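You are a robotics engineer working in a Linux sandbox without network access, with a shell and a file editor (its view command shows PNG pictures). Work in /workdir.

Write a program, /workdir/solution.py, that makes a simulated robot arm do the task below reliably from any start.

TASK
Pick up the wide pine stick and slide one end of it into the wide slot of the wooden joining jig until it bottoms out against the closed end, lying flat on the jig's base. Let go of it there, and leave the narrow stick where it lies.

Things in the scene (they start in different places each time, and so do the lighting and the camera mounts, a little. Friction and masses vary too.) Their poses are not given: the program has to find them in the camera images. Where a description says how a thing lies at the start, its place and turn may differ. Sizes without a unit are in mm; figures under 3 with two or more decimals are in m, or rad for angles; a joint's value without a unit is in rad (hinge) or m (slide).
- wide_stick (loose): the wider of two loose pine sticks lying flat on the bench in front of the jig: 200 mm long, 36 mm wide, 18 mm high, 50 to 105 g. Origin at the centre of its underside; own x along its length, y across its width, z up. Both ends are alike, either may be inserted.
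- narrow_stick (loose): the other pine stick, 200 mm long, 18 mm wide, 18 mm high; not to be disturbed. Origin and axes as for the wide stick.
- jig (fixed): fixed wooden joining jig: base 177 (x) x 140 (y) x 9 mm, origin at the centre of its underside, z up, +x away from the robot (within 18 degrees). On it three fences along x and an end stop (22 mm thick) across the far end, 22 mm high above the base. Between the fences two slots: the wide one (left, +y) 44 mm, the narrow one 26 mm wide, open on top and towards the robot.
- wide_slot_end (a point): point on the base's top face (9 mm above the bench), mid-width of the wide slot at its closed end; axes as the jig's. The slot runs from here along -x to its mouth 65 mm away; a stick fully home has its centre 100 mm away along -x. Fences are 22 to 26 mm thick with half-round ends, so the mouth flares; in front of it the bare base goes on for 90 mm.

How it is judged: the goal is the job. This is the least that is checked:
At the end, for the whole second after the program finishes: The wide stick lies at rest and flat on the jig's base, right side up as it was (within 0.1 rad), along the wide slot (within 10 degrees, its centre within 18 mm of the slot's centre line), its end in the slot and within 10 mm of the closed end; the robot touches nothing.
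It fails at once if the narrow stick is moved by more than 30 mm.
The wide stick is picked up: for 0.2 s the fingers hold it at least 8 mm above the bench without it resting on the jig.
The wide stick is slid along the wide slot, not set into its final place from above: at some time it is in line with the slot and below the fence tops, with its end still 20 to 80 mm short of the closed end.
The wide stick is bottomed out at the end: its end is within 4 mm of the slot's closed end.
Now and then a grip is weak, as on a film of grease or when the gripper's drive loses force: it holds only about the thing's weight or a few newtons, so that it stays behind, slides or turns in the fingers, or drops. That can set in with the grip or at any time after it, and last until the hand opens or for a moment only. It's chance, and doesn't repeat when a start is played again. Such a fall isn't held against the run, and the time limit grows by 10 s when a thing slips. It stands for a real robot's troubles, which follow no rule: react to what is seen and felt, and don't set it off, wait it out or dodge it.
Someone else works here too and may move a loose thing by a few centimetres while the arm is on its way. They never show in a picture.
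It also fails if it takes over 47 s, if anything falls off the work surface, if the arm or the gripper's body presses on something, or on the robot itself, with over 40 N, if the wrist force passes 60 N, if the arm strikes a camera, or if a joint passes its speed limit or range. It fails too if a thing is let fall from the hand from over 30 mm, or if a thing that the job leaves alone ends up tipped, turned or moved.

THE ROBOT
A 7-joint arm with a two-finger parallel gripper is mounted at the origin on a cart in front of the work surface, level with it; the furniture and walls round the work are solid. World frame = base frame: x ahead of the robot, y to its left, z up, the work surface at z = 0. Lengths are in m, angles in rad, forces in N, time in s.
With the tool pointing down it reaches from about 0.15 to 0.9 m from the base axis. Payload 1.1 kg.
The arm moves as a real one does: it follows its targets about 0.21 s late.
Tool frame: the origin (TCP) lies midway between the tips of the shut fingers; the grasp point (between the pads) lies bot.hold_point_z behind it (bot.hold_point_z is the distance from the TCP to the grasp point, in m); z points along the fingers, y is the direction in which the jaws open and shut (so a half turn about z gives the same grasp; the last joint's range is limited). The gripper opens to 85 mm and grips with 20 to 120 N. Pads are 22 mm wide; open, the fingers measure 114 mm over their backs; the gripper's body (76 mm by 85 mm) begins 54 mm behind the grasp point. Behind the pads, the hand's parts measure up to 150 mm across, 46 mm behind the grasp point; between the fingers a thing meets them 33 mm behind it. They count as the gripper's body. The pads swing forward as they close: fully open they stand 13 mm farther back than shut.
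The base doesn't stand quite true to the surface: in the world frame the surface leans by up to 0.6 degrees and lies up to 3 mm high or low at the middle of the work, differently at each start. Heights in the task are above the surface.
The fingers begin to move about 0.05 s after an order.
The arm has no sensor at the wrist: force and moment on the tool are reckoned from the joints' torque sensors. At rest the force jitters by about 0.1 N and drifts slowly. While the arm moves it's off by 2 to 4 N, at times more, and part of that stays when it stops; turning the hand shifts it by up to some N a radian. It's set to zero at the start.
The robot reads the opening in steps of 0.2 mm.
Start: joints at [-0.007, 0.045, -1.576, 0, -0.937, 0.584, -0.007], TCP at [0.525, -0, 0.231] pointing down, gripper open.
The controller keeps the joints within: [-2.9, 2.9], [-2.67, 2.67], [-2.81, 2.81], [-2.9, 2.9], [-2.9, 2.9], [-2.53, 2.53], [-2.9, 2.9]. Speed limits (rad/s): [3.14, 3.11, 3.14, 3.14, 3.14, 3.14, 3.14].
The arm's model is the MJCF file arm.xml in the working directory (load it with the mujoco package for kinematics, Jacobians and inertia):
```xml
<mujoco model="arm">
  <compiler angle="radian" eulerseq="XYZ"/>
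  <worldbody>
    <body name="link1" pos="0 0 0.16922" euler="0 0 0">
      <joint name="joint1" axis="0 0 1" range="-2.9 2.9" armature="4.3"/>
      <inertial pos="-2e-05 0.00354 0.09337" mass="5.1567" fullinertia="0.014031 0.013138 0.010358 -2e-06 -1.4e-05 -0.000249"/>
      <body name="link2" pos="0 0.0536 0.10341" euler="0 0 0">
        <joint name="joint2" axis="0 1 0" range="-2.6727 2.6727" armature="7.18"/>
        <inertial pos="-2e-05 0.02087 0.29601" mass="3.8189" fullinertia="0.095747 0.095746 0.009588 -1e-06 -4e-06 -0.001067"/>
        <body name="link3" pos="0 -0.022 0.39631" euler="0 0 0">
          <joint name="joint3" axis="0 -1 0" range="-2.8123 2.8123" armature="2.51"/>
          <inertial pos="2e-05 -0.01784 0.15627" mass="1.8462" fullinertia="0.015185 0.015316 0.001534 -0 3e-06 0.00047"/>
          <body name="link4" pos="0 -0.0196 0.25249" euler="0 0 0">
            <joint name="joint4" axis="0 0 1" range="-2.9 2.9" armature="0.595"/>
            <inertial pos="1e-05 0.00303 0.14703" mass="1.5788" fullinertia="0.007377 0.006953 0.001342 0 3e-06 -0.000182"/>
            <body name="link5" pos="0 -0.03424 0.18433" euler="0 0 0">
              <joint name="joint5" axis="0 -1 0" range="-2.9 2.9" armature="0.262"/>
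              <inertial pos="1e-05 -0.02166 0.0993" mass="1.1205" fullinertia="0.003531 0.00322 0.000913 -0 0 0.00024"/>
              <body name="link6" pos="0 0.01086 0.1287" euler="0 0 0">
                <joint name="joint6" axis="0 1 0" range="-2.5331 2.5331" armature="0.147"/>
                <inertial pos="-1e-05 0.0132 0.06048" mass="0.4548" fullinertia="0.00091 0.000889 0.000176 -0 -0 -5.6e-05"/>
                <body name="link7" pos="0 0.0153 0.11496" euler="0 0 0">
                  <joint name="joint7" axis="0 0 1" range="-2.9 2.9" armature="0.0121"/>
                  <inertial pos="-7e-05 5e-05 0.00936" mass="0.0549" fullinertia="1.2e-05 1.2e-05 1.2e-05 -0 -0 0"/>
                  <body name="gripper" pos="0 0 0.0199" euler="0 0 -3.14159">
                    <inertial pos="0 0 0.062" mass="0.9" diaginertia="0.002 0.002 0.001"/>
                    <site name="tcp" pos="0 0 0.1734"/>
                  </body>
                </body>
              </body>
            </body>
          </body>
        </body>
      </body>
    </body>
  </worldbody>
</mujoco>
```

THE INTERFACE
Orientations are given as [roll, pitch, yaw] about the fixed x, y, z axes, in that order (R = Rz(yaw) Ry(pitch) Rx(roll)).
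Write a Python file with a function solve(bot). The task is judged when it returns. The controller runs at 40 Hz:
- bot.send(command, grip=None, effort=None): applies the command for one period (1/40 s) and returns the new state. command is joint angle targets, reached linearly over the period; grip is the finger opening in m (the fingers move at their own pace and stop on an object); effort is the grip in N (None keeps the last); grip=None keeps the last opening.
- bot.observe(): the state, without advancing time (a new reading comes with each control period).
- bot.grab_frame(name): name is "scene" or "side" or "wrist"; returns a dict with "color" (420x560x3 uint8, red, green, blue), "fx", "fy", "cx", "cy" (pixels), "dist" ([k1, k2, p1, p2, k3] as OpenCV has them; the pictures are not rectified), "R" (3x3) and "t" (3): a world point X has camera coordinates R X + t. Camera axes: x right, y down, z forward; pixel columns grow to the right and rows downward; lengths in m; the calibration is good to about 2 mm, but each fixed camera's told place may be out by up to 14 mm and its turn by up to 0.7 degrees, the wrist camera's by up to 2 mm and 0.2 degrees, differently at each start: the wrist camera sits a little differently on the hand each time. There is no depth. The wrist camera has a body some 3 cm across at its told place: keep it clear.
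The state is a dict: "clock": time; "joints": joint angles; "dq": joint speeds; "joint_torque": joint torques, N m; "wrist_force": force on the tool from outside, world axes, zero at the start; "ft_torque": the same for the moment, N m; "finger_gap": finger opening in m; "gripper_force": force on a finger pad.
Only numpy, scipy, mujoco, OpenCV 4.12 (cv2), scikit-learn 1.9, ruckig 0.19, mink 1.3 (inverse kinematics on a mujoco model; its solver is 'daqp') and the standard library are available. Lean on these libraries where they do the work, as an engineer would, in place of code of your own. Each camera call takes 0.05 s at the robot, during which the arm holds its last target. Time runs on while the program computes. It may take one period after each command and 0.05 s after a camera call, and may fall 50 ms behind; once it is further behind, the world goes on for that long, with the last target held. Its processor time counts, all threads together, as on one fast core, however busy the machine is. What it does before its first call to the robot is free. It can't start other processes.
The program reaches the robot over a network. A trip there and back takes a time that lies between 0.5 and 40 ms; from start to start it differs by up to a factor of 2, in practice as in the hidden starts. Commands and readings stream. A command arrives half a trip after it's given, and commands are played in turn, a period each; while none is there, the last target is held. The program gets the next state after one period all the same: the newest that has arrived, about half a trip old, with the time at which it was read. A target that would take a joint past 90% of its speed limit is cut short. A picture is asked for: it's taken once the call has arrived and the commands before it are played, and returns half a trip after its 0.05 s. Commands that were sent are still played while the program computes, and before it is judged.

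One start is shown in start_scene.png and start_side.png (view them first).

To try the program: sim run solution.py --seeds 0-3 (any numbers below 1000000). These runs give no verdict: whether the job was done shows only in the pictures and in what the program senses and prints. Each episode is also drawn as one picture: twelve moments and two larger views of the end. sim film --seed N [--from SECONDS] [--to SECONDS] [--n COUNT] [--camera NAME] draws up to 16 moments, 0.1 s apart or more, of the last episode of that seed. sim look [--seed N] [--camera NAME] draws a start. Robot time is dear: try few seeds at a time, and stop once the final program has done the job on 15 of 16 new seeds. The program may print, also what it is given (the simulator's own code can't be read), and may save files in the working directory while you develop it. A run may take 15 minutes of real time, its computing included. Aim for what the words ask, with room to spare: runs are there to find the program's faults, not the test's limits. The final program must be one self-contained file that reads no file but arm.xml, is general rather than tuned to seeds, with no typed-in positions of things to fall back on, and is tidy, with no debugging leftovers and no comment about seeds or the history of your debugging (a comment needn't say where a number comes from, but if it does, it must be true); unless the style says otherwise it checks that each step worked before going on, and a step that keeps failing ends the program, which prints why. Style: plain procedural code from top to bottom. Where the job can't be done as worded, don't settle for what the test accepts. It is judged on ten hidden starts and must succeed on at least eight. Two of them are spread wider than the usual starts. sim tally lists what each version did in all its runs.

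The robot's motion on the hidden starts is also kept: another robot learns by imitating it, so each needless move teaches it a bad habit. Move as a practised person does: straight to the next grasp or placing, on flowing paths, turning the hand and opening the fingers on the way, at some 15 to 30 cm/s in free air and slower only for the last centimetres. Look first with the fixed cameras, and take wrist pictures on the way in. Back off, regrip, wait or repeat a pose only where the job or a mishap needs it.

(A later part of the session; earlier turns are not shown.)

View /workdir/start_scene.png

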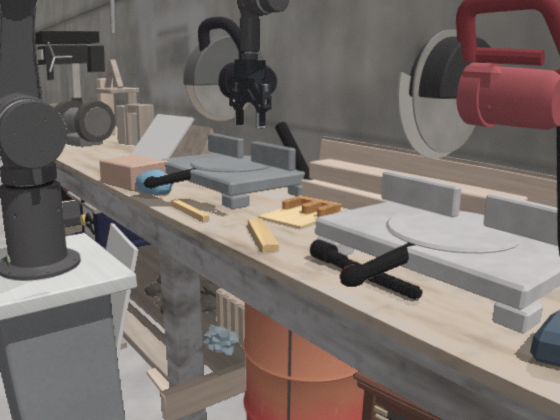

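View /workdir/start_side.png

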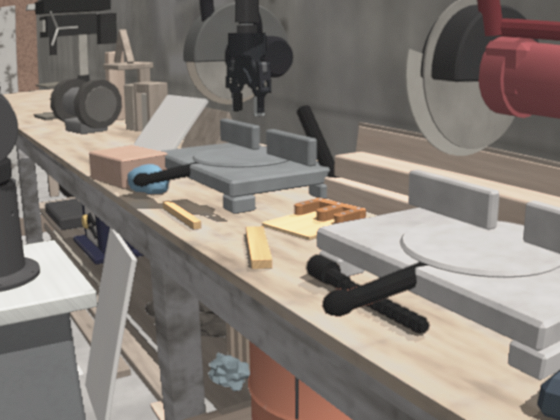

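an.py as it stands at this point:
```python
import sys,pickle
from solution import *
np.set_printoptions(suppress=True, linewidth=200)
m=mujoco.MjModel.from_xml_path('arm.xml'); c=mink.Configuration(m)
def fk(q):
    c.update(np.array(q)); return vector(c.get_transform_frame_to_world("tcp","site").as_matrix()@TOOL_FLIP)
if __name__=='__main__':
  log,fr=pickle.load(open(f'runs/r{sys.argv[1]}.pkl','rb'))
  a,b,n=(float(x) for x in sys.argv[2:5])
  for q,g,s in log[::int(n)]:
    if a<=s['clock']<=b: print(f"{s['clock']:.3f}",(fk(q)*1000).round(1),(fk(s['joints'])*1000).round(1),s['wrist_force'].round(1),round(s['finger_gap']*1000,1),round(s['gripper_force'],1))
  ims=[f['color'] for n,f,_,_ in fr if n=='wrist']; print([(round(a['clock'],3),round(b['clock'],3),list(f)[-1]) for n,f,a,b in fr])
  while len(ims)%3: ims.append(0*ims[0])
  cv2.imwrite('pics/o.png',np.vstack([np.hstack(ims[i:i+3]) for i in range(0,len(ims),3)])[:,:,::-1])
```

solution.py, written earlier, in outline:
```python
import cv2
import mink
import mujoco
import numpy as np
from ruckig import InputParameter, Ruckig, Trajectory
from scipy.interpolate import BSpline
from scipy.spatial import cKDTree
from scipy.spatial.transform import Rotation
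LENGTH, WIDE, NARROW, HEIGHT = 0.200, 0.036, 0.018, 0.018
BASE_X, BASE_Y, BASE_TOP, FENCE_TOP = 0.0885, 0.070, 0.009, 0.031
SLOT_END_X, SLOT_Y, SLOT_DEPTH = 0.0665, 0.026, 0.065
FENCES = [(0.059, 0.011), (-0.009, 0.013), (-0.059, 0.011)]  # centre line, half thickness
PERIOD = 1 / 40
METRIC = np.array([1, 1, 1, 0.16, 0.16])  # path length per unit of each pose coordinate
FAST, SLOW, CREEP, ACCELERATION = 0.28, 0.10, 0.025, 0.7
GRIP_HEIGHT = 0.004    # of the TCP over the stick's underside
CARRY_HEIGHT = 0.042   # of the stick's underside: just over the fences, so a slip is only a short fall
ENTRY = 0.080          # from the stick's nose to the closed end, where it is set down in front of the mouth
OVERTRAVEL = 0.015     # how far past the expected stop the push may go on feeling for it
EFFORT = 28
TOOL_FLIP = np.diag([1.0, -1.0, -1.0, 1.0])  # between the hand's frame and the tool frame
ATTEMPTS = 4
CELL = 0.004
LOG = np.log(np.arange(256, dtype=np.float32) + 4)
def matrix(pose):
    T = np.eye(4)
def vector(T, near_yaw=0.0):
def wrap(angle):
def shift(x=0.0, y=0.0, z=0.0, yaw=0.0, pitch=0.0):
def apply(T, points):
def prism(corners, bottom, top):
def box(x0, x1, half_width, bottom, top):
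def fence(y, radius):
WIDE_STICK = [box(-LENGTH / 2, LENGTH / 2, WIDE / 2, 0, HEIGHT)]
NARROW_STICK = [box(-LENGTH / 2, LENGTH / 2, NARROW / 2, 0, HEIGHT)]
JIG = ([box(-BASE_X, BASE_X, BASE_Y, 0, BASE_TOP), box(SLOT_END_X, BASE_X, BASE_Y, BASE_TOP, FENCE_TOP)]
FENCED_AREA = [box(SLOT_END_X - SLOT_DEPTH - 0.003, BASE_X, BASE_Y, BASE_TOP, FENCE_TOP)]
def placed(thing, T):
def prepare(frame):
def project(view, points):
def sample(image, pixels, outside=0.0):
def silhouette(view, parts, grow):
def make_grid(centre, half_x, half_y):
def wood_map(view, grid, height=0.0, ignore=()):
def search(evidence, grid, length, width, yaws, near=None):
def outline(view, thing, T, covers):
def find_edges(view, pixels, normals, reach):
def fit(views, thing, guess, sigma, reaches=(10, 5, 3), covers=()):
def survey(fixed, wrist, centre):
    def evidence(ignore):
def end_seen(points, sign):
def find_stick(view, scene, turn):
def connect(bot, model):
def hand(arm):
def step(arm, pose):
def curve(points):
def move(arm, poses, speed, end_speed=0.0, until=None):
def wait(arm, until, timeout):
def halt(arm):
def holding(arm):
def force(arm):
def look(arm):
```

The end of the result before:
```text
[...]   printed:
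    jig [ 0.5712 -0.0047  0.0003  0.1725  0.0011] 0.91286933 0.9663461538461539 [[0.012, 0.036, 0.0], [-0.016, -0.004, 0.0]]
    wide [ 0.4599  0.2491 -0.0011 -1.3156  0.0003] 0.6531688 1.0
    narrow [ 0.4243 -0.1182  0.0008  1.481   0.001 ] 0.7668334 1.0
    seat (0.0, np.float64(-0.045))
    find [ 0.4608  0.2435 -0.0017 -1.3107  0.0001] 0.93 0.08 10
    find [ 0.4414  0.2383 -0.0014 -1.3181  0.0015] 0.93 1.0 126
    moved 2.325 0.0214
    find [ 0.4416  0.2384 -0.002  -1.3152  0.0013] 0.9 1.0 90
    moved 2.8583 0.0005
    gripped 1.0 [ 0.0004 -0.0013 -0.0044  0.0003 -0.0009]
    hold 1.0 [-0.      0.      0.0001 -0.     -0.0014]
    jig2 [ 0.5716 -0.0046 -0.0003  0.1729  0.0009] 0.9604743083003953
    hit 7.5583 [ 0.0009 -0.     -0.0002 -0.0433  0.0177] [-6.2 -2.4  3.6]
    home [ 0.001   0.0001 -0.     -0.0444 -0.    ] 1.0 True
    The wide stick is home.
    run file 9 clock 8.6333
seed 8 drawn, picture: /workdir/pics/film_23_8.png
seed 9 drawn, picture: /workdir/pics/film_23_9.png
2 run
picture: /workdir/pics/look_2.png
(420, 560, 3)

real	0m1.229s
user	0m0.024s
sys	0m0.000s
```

```bash
cd /workdir; python an.py 10 0 0 1; cp pics/o.png pics/o10.png;  python an.py 9 0 0 1; python -c "
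import cv2,numpy as np
cv2.imwrite('pics/o.png',np.vstack([cv2.imread('pics/o10.png')[420:],cv2.imread('pics/o.png')[420:]]))"
```

View /workdir/pics/o.png

```bash
cd /workdir; mkdir -p looks; for s in $(seq 100 219); do p=$(sim look --seed $s --camera wrist | sed 's/picture: //'); mv $p looks/$s.png; done
cat > t2.py <<'E'
import pickle,io,contextlib
from solution import *
np.set_printoptions(suppress=True, linewidth=200)
d=pickle.load(open('data/g0.pkl','rb'))
for s in range(100,220):
    w=prepare(dict(d['wrist'],color=cv2.imread(f'looks/{s}.png')[:,:,::-1].copy()))
    o=io.StringIO()
    try:
      with contextlib.redirect_stdout(o): sc=survey([dict(w)],w,[.56,0])
    except Exception as e: print(s,e); continue
    st=choose_nose(sc,sc['stick'],0); sc['stick']=st
    g,op=plan_grip(sc); c,r=carry_route(sc,st); L=curve([vector(st)]+[vector(T) for T in r])[1][-1]
    print(s,'jig',vector(sc['jig'])[[0,1,3]].round(2),'w',vector(st)[[0,1,3]].round(2),'n',vector(sc['narrow'])[[0,1,3]].round(2),'seat',np.round(plan_seat(sc,.005),3),'glide',round(vector(gliding(sc,.08,0))[4],2),'op',round(op,3),round((np.linalg.inv(st)@g)[0,3],2),'pen',round((c-L)/10,3))
E
python t2.py
```

```text
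[(0.0, 0.067, 't'), (0.067, 0.15, 't'), (0.15, 0.233, 't'), (2.183, 2.275, 't'), (2.725, 2.808, 't'), (3.608, 3.692, 't'), (5.192, 5.275, 't'), (8.1, 8.183, 't')]
[(0.0, 0.067, 't'), (0.067, 0.15, 't'), (0.15, 0.225, 't'), (2.325, 2.408, 't'), (2.858, 2.942, 't'), (3.717, 3.8, 't'), (5.475, 5.558, 't'), (8.633, 8.717, 't')]
```

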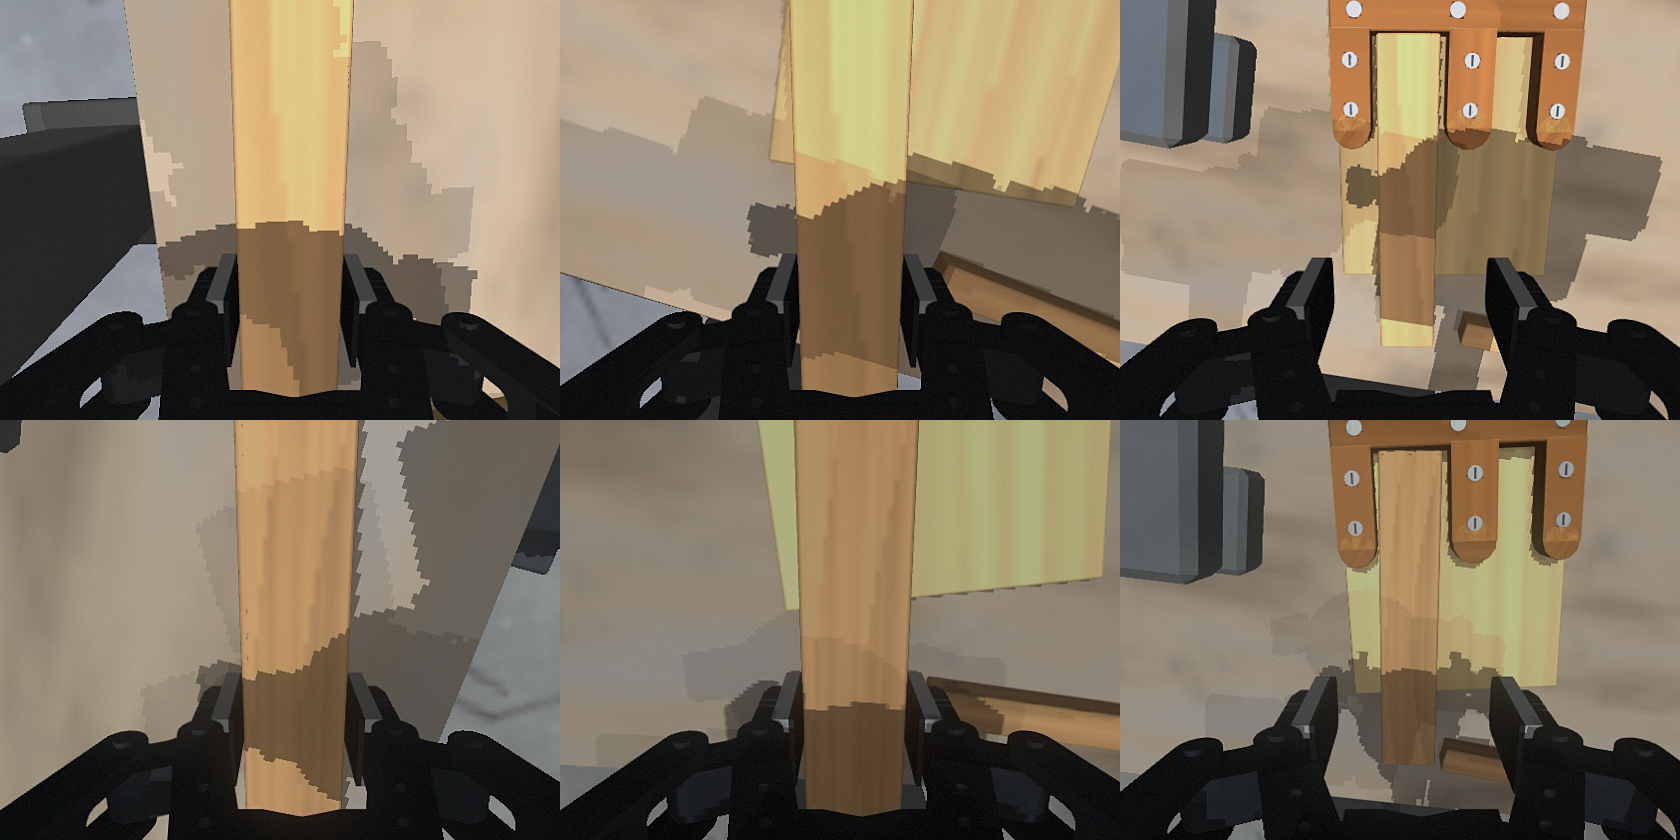

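```text
100 jig [ 0.61 -0.17 -0.27] w [ 0.49  0.1  -1.06] n [ 0.43 -0.23  1.48] seat [0. 0.] glide 0.09 op 0.066 0.0 pen 0.0
101 jig [0.66 0.   0.06] w [ 0.46 -0.05  1.47] n [ 0.43  0.2  -1.55] seat [0. 0.] glide -0.0 op 0.066 -0.0 pen 0.001
102 jig [ 0.59 -0.01 -0.12] w [ 0.5  -0.19  0.52] n [0.48 0.16 1.41] seat [0. 0.] glide 0.12 op 0.066 0.0 pen 0.0
103 jig [ 0.65 -0.01  0.22] w [ 0.48  0.06 -1.42] n [ 0.44 -0.15 -1.45] seat [0. 0.] glide 0.07 op 0.066 -0.0 pen 0.0
104 jig [ 0.6  -0.06 -0.22] w [ 0.48  0.18 -1.42] n [ 0.43 -0.1  -1.55] seat [0. 0.] glide 0.09 op 0.066 0.0 pen 0.0
105 jig [0.64 0.01 0.01] w [ 0.51 -0.1  -0.73] n [0.43 0.12 1.47] seat [0. 0.] glide 0.07 op 0.066 0.0 pen 0.0
106 jig [ 0.63 -0.16 -0.02] w [ 0.5   0.03 -0.32] n [ 0.41 -0.15 -1.44] seat [0. 0.] glide 0.07 op 0.066 -0.0 pen 0.0
107 jig [ 0.65 -0.05  0.15] w [ 0.47 -0.13  1.22] n [ 0.44  0.15 -1.51] seat [0. 0.] glide 0.0 op 0.066 -0.0 pen 0.0
108 jig [ 0.64 -0.   -0.09] w [ 0.51 -0.13 -1.03] n [0.42 0.14 1.33] seat [0. 0.] glide 0.06 op 0.066 0.0 pen 0.0
109 jig [ 0.63 -0.04 -0.1 ] w [ 0.46  0.2  -1.51] n [ 0.48 -0.07 -1.57] seat [0. 0.] glide 0.1 op 0.066 0.0 pen 0.0
110 jig [ 0.61 -0.03  0.  ] w [ 0.46  0.11 -1.61] n [ 0.43 -0.14  1.46] seat [0. 0.] glide 0.08 op 0.066 -0.0 pen 0.0
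111 jig [ 0.64 -0.16  0.1 ] w [ 0.53  0.03 -1.18] n [ 0.4  -0.26  1.52] seat [0. 0.] glide 0.07 op 0.066 -0.0 pen -0.0
112 jig [ 0.63 -0.01 -0.28] w [ 0.49  0.09 -1.65] n [ 0.44 -0.1  -1.33] seat [0. 0.] glide -0.0 op 0.066 0.0 pen 0.0
113 jig [ 0.64 -0.03  0.07] w [ 0.48 -0.03  1.48] n [0.43 0.18 1.46] seat [0. 0.] glide 0.0 op 0.066 0.0 pen 0.004
114 jig [ 0.57 -0.04  0.13] w [0.44 0.23 1.49] n [ 0.41 -0.24  1.47] seat [0. 0.] glide -0.0 op 0.066 0.0 pen 0.003
115 jig [ 0.64 -0.03  0.2 ] w [ 0.48 -0.14 -1.27] n [ 0.41  0.14 -1.53] seat [0. 0.] glide -0.0 op 0.066 0.0 pen 0.0
116 jig [0.66 0.03 0.27] w [ 0.54 -0.1  -0.74] n [ 0.42  0.14 -1.58] seat [0. 0.] glide -0.0 op 0.066 0.0 pen 0.0
117 jig [ 0.65 -0.03 -0.08] w [ 0.48 -0.07 -0.96] n [ 0.47  0.14 -1.43] seat [0. 0.] glide 0.09 op 0.066 -0.0 pen 0.0
118 jig [ 0.63 -0.02 -0.17] w [ 0.44 -0.1  -1.57] n [0.46 0.14 1.48] seat [0. 0.] glide 0.08 op 0.066 -0.0 pen 0.0
119 jig [ 0.62 -0.01 -0.21] w [ 0.45  0.15 -1.19] n [ 0.42 -0.09 -1.6 ] seat [0. 0.] glide 0.0 op 0.066 0.0 pen 0.0
120 jig [ 0.57 -0.13  0.1 ] w [ 0.47  0.2  -2.24] n [ 0.44 -0.16 -1.43] seat [0.048 0.   ] glide 0.12 op 0.066 -0.0 pen 0.002
121 jig [ 0.6  -0.01  0.05] w [ 0.51 -0.19  0.48] n [ 0.43  0.21 -1.27] seat [0. 0.] glide 0.0 op 0.066 -0.0 pen 0.0
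122 jig [ 0.59 -0.15 -0.17] w [ 0.48  0.13 -1.68] n [ 0.43 -0.13 -1.44] seat [0. 0.] glide 0.09 op 0.066 0.0 pen -0.0
123 jig [ 0.66 -0.11 -0.18] w [ 0.48  0.01 -1.11] n [0.45 0.25 1.36] seat [0. 0.] glide 0.0 op 0.066 0.0 pen 0.0
124 jig [ 0.59 -0.08  0.16] w [ 0.43  0.21 -1.4 ] n [ 0.44 -0.15  1.41] seat [0.047 0.   ] glide 0.12 op 0.066 0.0 pen -0.0
125 jig [ 0.57 -0.01 -0.19] w [ 0.51 -0.13 -0.36] n [ 0.46  0.2  -1.2 ] seat [0. 0.] glide -0.0 op 0.066 0.0 pen 0.0
126 jig [ 0.63 -0.    0.29] w [ 0.48  0.09 -1.7 ] n [ 0.43 -0.21  1.4 ] seat [0. 0.] glide 0.0 op 0.066 0.0 pen -0.0
127 jig [ 0.64 -0.11  0.25] w [ 0.52  0.07 -1.  ] n [ 0.4  -0.18 -1.57] seat [0. 0.] glide 0.06 op 0.066 0.0 pen 0.003
128 jig [ 0.61 -0.03 -0.06] w [ 0.46  0.08 -1.86] n [ 0.42 -0.18 -1.5 ] seat [0. 0.] glide 0.0 op 0.066 0.0 pen 0.0
129 jig [ 0.64 -0.03  0.24] w [ 0.52 -0.19 -0.41] n [ 0.48  0.23 -1.54] seat [0. 0.] glide 0.0 op 0.066 0.0 pen 0.0
130 jig [ 0.64 -0.11 -0.05] w [ 0.47  0.24 -2.19] n [ 0.45 -0.19  1.49] seat [0. 0.] glide 0.08 op 0.066 0.0 pen -0.0
131 jig [ 0.64 -0.11 -0.2 ] w [ 0.5   0.08 -1.01] n [ 0.43 -0.12 -1.32] seat [0. 0.] glide 0.07 op 0.066 0.0 pen 0.0
132 jig [ 0.65 -0.11  0.23] w [ 0.51  0.07 -0.94] n [ 0.46 -0.14 -1.32] seat [0. 0.] glide 0.08 op 0.066 0.0 pen 0.0
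133 jig [0.59 0.01 0.05] w [ 0.51 -0.18  0.94] n [ 0.46  0.11 -1.53] seat [0.048 0.   ] glide 0.12 op 0.066 0.0 pen 0.0
134 jig [ 0.57 -0.12  0.17] w [ 0.47  0.13 -1.07] n [ 0.42 -0.17  1.46] seat [0.   0.09] glide 0.11 op 0.066 0.0 pen -0.0
135 jig [ 0.62 -0.13  0.3 ] w [ 0.48  0.04 -1.16] n [ 0.43 -0.12  1.39] seat [0. 0.] glide 0.08 op 0.066 0.0 pen 0.0
136 jig [ 0.64 -0.07 -0.07] w [ 0.44 -0.14 -1.22] n [ 0.46  0.15 -1.5 ] seat [0. 0.] glide -0.0 op 0.066 0.0 pen -0.0
137 jig [ 0.65 -0.09  0.08] w [ 0.48  0.11 -1.78] n [ 0.45 -0.18  1.37] seat [0. 0.] glide 0.08 op 0.066 0.0 pen 0.001
138 jig [0.62 0.   0.27] w [ 0.52 -0.13 -0.48] n [0.48 0.15 1.23] seat [0. 0.] glide 0.0 op 0.066 0.0 pen -0.0
139 jig [ 0.61 -0.07 -0.25] w [ 0.45 -0.11 -1.7 ] n [0.47 0.16 1.15] seat [0. 0.] glide 0.0 op 0.066 -0.0 pen -0.0
140 jig [ 0.56 -0.07 -0.16] w [ 0.48  0.2  -1.37] n [ 0.42 -0.15 -1.51] seat [0. 0.] glide 0.11 op 0.066 0.0 pen 0.0
141 jig [ 0.63 -0.01 -0.19] w [ 0.5  -0.17  0.33] n [ 0.47  0.16 -1.43] seat [0. 0.] glide 0.1 op 0.066 0.0 pen 0.0
142 jig [ 0.56 -0.03  0.28] w [0.45 0.24 1.51] n [ 0.43 -0.12 -1.25] seat [0. 0.] glide 0.1 op 0.066 0.0 pen 0.0
143 jig [0.64 0.   0.1 ] w [ 0.47 -0.18  0.84] n [ 0.47  0.19 -1.43] seat [0. 0.] glide -0.0 op 0.066 -0.0 pen 0.0
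144 jig [ 0.66 -0.08 -0.24] w [ 0.48 -0.14 -1.25] n [0.42 0.17 1.39] seat [0. 0.] glide -0.0 op 0.066 0.0 pen 0.0
145 jig [ 0.63 -0.01 -0.17] w [ 0.53 -0.12 -0.6 ] n [ 0.42  0.17 -1.55] seat [0. 0.] glide 0.07 op 0.066 0.0 pen 0.0
146 jig [ 0.57 -0.07 -0.09] w [ 0.5  -0.21  0.24] n [0.41 0.12 1.52] seat [0. 0.] glide 0.0 op 0.066 0.0 pen 0.0
147 jig [ 0.61 -0.11  0.04] w [0.52 0.03 0.06] n [ 0.45 -0.19  1.26] seat [ 0.   -0.09] glide 0.12 op 0.066 0.0 pen 0.0
148 jig [0.64 0.02 0.11] w [ 0.55 -0.13  0.04] n [ 0.43  0.17 -1.43] seat [0. 0.] glide 0.0 op 0.066 -0.0 pen 0.0
149 jig [0.54 0.   0.15] w [ 0.55 -0.18  0.55] n [ 0.4   0.09 -1.55] seat [0.047 0.   ] glide 0.12 op 0.066 0.0 pen 0.0
150 jig [ 0.55 -0.05 -0.09] w [0.44 0.2  1.25] n [ 0.42 -0.15 -1.4 ] seat [0. 0.] glide 0.11 op 0.066 0.0 pen 0.0
151 jig [ 0.62 -0.13  0.12] w [ 0.54  0.06 -0.39] n [ 0.41 -0.17  1.53] seat [0. 0.] glide 0.07 op 0.066 0.0 pen 0.0
152 jig [ 0.64 -0.15  0.03] w [ 0.51  0.1  -1.14] n [ 0.44 -0.1   1.47] seat [0. 0.] glide 0.07 op 0.066 0.0 pen 0.0
153 jig [ 0.63 -0.11  0.22] w [ 0.43 -0.14  1.36] n [0.46 0.21 1.37] seat [0. 0.] glide 0.0 op 0.066 0.0 pen 0.0
154 jig [ 0.62 -0.02 -0.18] w [ 0.44 -0.1  -1.47] n [ 0.44  0.12 -1.11] seat [0.045 0.   ] glide 0.11 op 0.066 -0.0 pen -0.0
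155 jig [ 0.58 -0.05  0.09] w [ 0.52 -0.18  0.16] n [0.44 0.18 1.52] seat [0. 0.] glide 0.0 op 0.066 0.0 pen 0.0
156 jig [ 0.64 -0.12 -0.25] w [ 0.44 -0.16 -1.38] n [ 0.44  0.22 -1.51] seat [0. 0.] glide -0.0 op 0.066 -0.0 pen 0.0
157 jig [ 0.65  0.01 -0.18] w [ 0.49 -0.1  -1.45] n [0.43 0.2  1.2 ] seat [0. 0.] glide -0.0 op 0.066 0.0 pen 0.0
158 jig [ 0.65 -0.    0.06] w [ 0.46 -0.09  1.12] n [0.42 0.22 1.33] seat [0. 0.] glide 0.0 op 0.066 0.0 pen -0.0
159 jig [ 0.62 -0.06 -0.12] w [ 0.42 -0.21 -1.58] n [0.44 0.16 1.5 ] seat [0. 0.] glide -0.0 op 0.066 -0.0 pen 0.0
160 jig [ 0.6  -0.01  0.09] w [ 0.45  0.24 -1.47] n [ 0.42 -0.15 -1.5 ] seat [0. 0.] glide -0.0 op 0.066 0.0 pen 0.0
161 jig [ 0.57 -0.01 -0.14] w [ 0.55 -0.14 -0.19] n [ 0.43  0.14 -1.54] seat [0. 0.] glide 0.11 op 0.066 0.0 pen -0.0
162 jig [ 0.63 -0.13  0.19] w [ 0.49  0.13 -1.05] n [ 0.47 -0.16  1.45] seat [0.   0.03] glide 0.11 op 0.066 0.0 pen 0.002
163 jig [ 0.63 -0.14  0.19] w [0.51 0.01 0.64] n [ 0.46  0.19 -1.56] seat [0. 0.] glide 0.0 op 0.066 0.0 pen 0.012
164 jig [ 0.64 -0.02 -0.2 ] w [ 0.45 -0.16  1.44] n [ 0.44  0.23 -1.44] seat [0. 0.] glide 0.0 op 0.066 -0.0 pen 0.0
165 jig [0.54 0.   0.27] w [ 0.5  -0.17  0.37] n [ 0.47  0.2  -1.31] seat [0. 0.] glide -0.0 op 0.066 -0.0 pen 0.0
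166 jig [ 0.56 -0.16 -0.15] w [ 0.48  0.2  -1.92] n [ 0.42 -0.09 -1.59] seat [ 0.   -0.09] glide 0.11 op 0.066 0.0 pen 0.0
167 jig [ 0.64  0.   -0.2 ] w [ 0.51 -0.13 -0.35] n [ 0.43  0.19 -1.24] seat [0. 0.] glide 0.08 op 0.066 0.0 pen 0.0
168 jig [ 0.62 -0.09  0.19] w [ 0.46 -0.05  1.38] n [0.5  0.2  1.51] seat [0. 0.] glide 0.0 op 0.066 0.0 pen 0.0
169 jig [ 0.56 -0.    0.13] w [ 0.42 -0.06  1.59] n [0.46 0.21 1.49] seat [0. 0.] glide 0.0 op 0.066 0.0 pen -0.0
170 jig [ 0.63 -0.04  0.28] w [ 0.47  0.25 -1.84] n [ 0.47 -0.12 -1.42] seat [0. 0.] glide 0.09 op 0.066 0.0 pen 0.0
171 jig [ 0.64 -0.01 -0.13] w [ 0.46 -0.07  1.39] n [0.42 0.14 1.42] seat [0. 0.] glide 0.06 op 0.066 0.0 pen 0.0
172 jig [ 0.61 -0.08 -0.11] w [ 0.5   0.23 -1.68] n [ 0.45 -0.11 -1.39] seat [0. 0.] glide 0.09 op 0.066 0.0 pen 0.0
173 jig [0.58 0.01 0.  ] w [ 0.5  -0.13 -0.71] n [ 0.43  0.21 -1.45] seat [0. 0.] glide 0.0 op 0.066 0.0 pen 0.0
174 jig [ 0.61 -0.01 -0.05] w [ 0.45  0.06 -1.4 ] n [ 0.4  -0.13 -1.57] seat [0. 0.] glide -0.0 op 0.066 -0.0 pen 0.0
175 jig [ 0.64 -0.02 -0.27] w [ 0.47  0.13 -1.21] n [ 0.44 -0.16  1.42] seat [0. 0.] glide 0.0 op 0.066 0.0 pen 0.0
176 jig [ 0.66 -0.14  0.23] w [ 0.47 -0.03 -1.17] n [ 0.49  0.15 -1.31] seat [0. 0.] glide 0.0 op 0.066 0.0 pen -0.0
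177 jig [ 0.63 -0.16  0.03] w [ 0.51  0.05 -1.24] n [ 0.47 -0.14 -1.47] seat [0. 0.] glide 0.1 op 0.066 0.0 pen 0.0
178 jig [ 0.66 -0.12  0.16] w [ 0.5  -0.05 -1.29] n [ 0.41  0.23 -1.48] seat [0. 0.] glide -0.0 op 0.066 0.0 pen 0.0
179 jig [ 0.65 -0.01 -0.21] w [ 0.54 -0.21  0.22] n [0.44 0.17 1.46] seat [0. 0.] glide 0.06 op 0.066 -0.0 pen 0.0
180 jig [ 0.62 -0.03 -0.17] w [ 0.56 -0.18 -0.47] n [0.45 0.13 1.44] seat [0. 0.] glide 0.08 op 0.066 0.0 pen 0.0
181 jig [ 0.55 -0.15  0.06] w [ 0.52  0.06 -1.21] n [ 0.4  -0.27 -1.54] seat [0. 0.] glide 0.1 op 0.066 0.0 pen 0.0
182 jig [ 0.59 -0.04 -0.12] w [ 0.48  0.16 -1.71] n [ 0.44 -0.1  -1.56] seat [0. 0.] glide 0.1 op 0.066 0.0 pen -0.0
183 jig [ 0.66  0.   -0.24] w [ 0.49 -0.06  1.23] n [ 0.48  0.22 -1.33] seat [0. 0.] glide 0.0 op 0.066 0.0 pen -0.0
184 jig [ 0.57 -0.15  0.13] w [ 0.52  0.06 -1.3 ] n [ 0.42 -0.27  1.5 ] seat [0. 0.] glide 0.11 op 0.066 0.0 pen 0.0
185 jig [ 0.64 -0.14 -0.06] w [ 0.53  0.07 -0.25] n [ 0.44 -0.21  1.28] seat [0. 0.] glide 0.09 op 0.066 -0.0 pen 0.0
186 jig [ 0.59 -0.05  0.14] w [ 0.44 -0.09  1.48] n [ 0.44  0.17 -1.49] seat [0. 0.] glide 0.0 op 0.066 -0.0 pen 0.0
187 jig [ 0.6  -0.11 -0.11] w [ 0.43  0.08 -1.64] n [ 0.44 -0.19 -1.57] seat [0. 0.] glide 0.1 op 0.066 0.0 pen 0.0
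188 jig [ 0.62 -0.06  0.07] w [ 0.5   0.2  -1.85] n [ 0.45 -0.15  1.44] seat [0. 0.] glide 0.1 op 0.066 0.0 pen 0.012
189 jig [ 0.63 -0.1   0.2 ] w [ 0.46 -0.04  1.34] n [0.47 0.24 1.51] seat [0. 0.] glide -0.0 op 0.066 -0.0 pen 0.0
190 jig [ 0.61 -0.16  0.1 ] w [ 0.5   0.1  -0.74] n [ 0.44 -0.11 -1.11] seat [ 0.   -0.09] glide 0.12 op 0.066 -0.0 pen 0.0
191 jig [ 0.64 -0.06 -0.06] w [ 0.47  0.17 -1.05] n [ 0.46 -0.13 -1.11] seat [0. 0.] glide 0.07 op 0.066 0.0 pen 0.001
192 jig [ 0.63 -0.04 -0.24] w [ 0.47 -0.15 -0.8 ] n [0.47 0.21 1.39] seat [0. 0.] glide 0.0 op 0.066 0.0 pen 0.0
193 jig [ 0.64 -0.11 -0.21] w [ 0.43 -0.03  1.38] n [0.43 0.2  1.5 ] seat [0. 0.] glide 0.0 op 0.066 0.0 pen 0.0
194 jig [ 0.63 -0.08  0.27] w [ 0.53 -0.22 -0.1 ] n [0.45 0.15 1.46] seat [0. 0.] glide -0.0 op 0.066 -0.0 pen 0.0
195 jig [ 0.6  -0.15 -0.11] w [ 0.47 -0.05  1.02] n [0.41 0.16 1.45] seat [0. 0.] glide 0.0 op 0.066 0.0 pen -0.0
196 jig [ 0.58 -0.15  0.26] w [ 0.52  0.05 -0.68] n [ 0.43 -0.11  1.5 ] seat [0.   0.09] glide 0.12 op 0.066 0.0 pen 0.0
197 jig [ 0.64 -0.1   0.05] w [ 0.48 -0.13 -1.38] n [0.47 0.18 1.36] seat [0. 0.] glide 0.0 op 0.066 0.0 pen 0.0
198 jig [ 0.58 -0.01  0.04] w [ 0.45  0.19 -1.11] n [ 0.41 -0.13 -1.48] seat [0. 0.] glide -0.0 op 0.066 -0.0 pen 0.0
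199 jig [ 0.65 -0.04 -0.21] w [ 0.46 -0.11 -1.45] n [0.45 0.19 1.52] seat [0. 0.] glide -0.0 op 0.066 0.0 pen 0.0
200 jig [ 0.6  -0.08 -0.19] w [ 0.51  0.06 -0.17] n [ 0.42 -0.15 -1.47] seat [0. 0.] glide -0.0 op 0.066 0.0 pen 0.0
201 jig [ 0.66 -0.1   0.06] w [ 0.45  0.05 -1.11] n [ 0.41 -0.11 -1.52] seat [0. 0.] glide -0.0 op 0.066 0.0 pen 0.0
202 jig [ 0.63 -0.05  0.12] w [ 0.48 -0.1  -1.19] n [0.41 0.14 1.54] seat [0. 0.] glide 0.0 op 0.066 0.0 pen 0.0
203 jig [ 0.64 -0.13 -0.16] w [ 0.43  0.08 -1.59] n [ 0.48 -0.05  1.2 ] seat [0. 0.] glide 0.09 op 0.066 0.0 pen 0.0
204 jig [ 0.59 -0.09 -0.16] w [ 0.43  0.06 -1.57] n [ 0.42 -0.21  1.43] seat [0. 0.] glide 0.0 op 0.066 0.0 pen 0.0
205 jig [ 0.58 -0.16 -0.18] w [ 0.44  0.25 -1.43] n [ 0.45 -0.07  1.53] seat [0.046 0.   ] glide 0.12 op 0.066 0.0 pen 0.0
206 jig [ 0.63 -0.08 -0.1 ] w [ 0.46 -0.13  1.38] n [ 0.42  0.15 -1.45] seat [0. 0.] glide -0.0 op 0.066 -0.0 pen 0.0
207 jig [ 0.63 -0.08  0.05] w [ 0.45 -0.13 -1.33] n [0.44 0.2  1.47] seat [0. 0.] glide 0.0 op 0.066 0.0 pen 0.0
208 jig [ 0.66 -0.01  0.03] w [ 0.47 -0.06  1.23] n [ 0.48  0.19 -1.26] seat [0. 0.] glide 0.0 op 0.066 0.0 pen -0.0
209 jig [ 0.62 -0.02 -0.29] w [ 0.48 -0.11 -0.78] n [0.44 0.18 1.53] seat [0. 0.] glide 0.07 op 0.066 -0.0 pen -0.0
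210 jig [0.62 0.02 0.08] w [ 0.55 -0.13 -0.51] n [ 0.42  0.13 -1.4 ] seat [0. 0.] glide 0.08 op 0.066 0.0 pen 0.0
211 jig [0.63 0.   0.09] w [ 0.42  0.16 -1.44] n [ 0.44 -0.1   1.41] seat [0. 0.] glide 0.09 op 0.066 -0.0 pen 0.0
212 jig [ 0.65 -0.11  0.18] w [ 0.49 -0.09  1.38] n [ 0.45  0.17 -1.18] seat [0. 0.] glide 0.0 op 0.066 -0.0 pen 0.0
213 jig [ 0.61  0.   -0.06] w [ 0.43  0.22 -1.8 ] n [ 0.43 -0.18 -1.42] seat [0. 0.] glide -0.0 op 0.066 0.0 pen -0.0
214 jig [ 0.65 -0.06  0.24] w [ 0.45 -0.1  -1.07] n [ 0.46  0.18 -1.45] seat [0. 0.] glide 0.0 op 0.066 0.0 pen -0.0
215 jig [ 0.63 -0.13  0.22] w [0.44 0.05 1.62] n [ 0.42 -0.21  1.46] seat [0. 0.] glide 0.08 op 0.066 -0.0 pen -0.0
216 jig [0.59 0.01 0.06] w [ 0.53 -0.21  0.15] n [0.46 0.21 1.43] seat [0. 0.] glide -0.0 op 0.066 0.0 pen 0.0
217 jig [ 0.65 -0.02  0.1 ] w [ 0.52 -0.14 -1.16] n [0.43 0.22 1.47] seat [0. 0.] glide 0.0 op 0.066 0.0 pen 0.0
218 jig [ 0.65 -0.04  0.09] w [ 0.42 -0.14 -1.48] n [0.41 0.15 1.41] seat [0. 0.] glide 0.0 op 0.066 0.0 pen 0.0
219 jig [0.66 0.   0.3 ] w [ 0.55 -0.2  -0.38] n [0.45 0.18 1.51] seat [0. 0.] glide 0.0 op 0.066 0.0 pen 0.0
```

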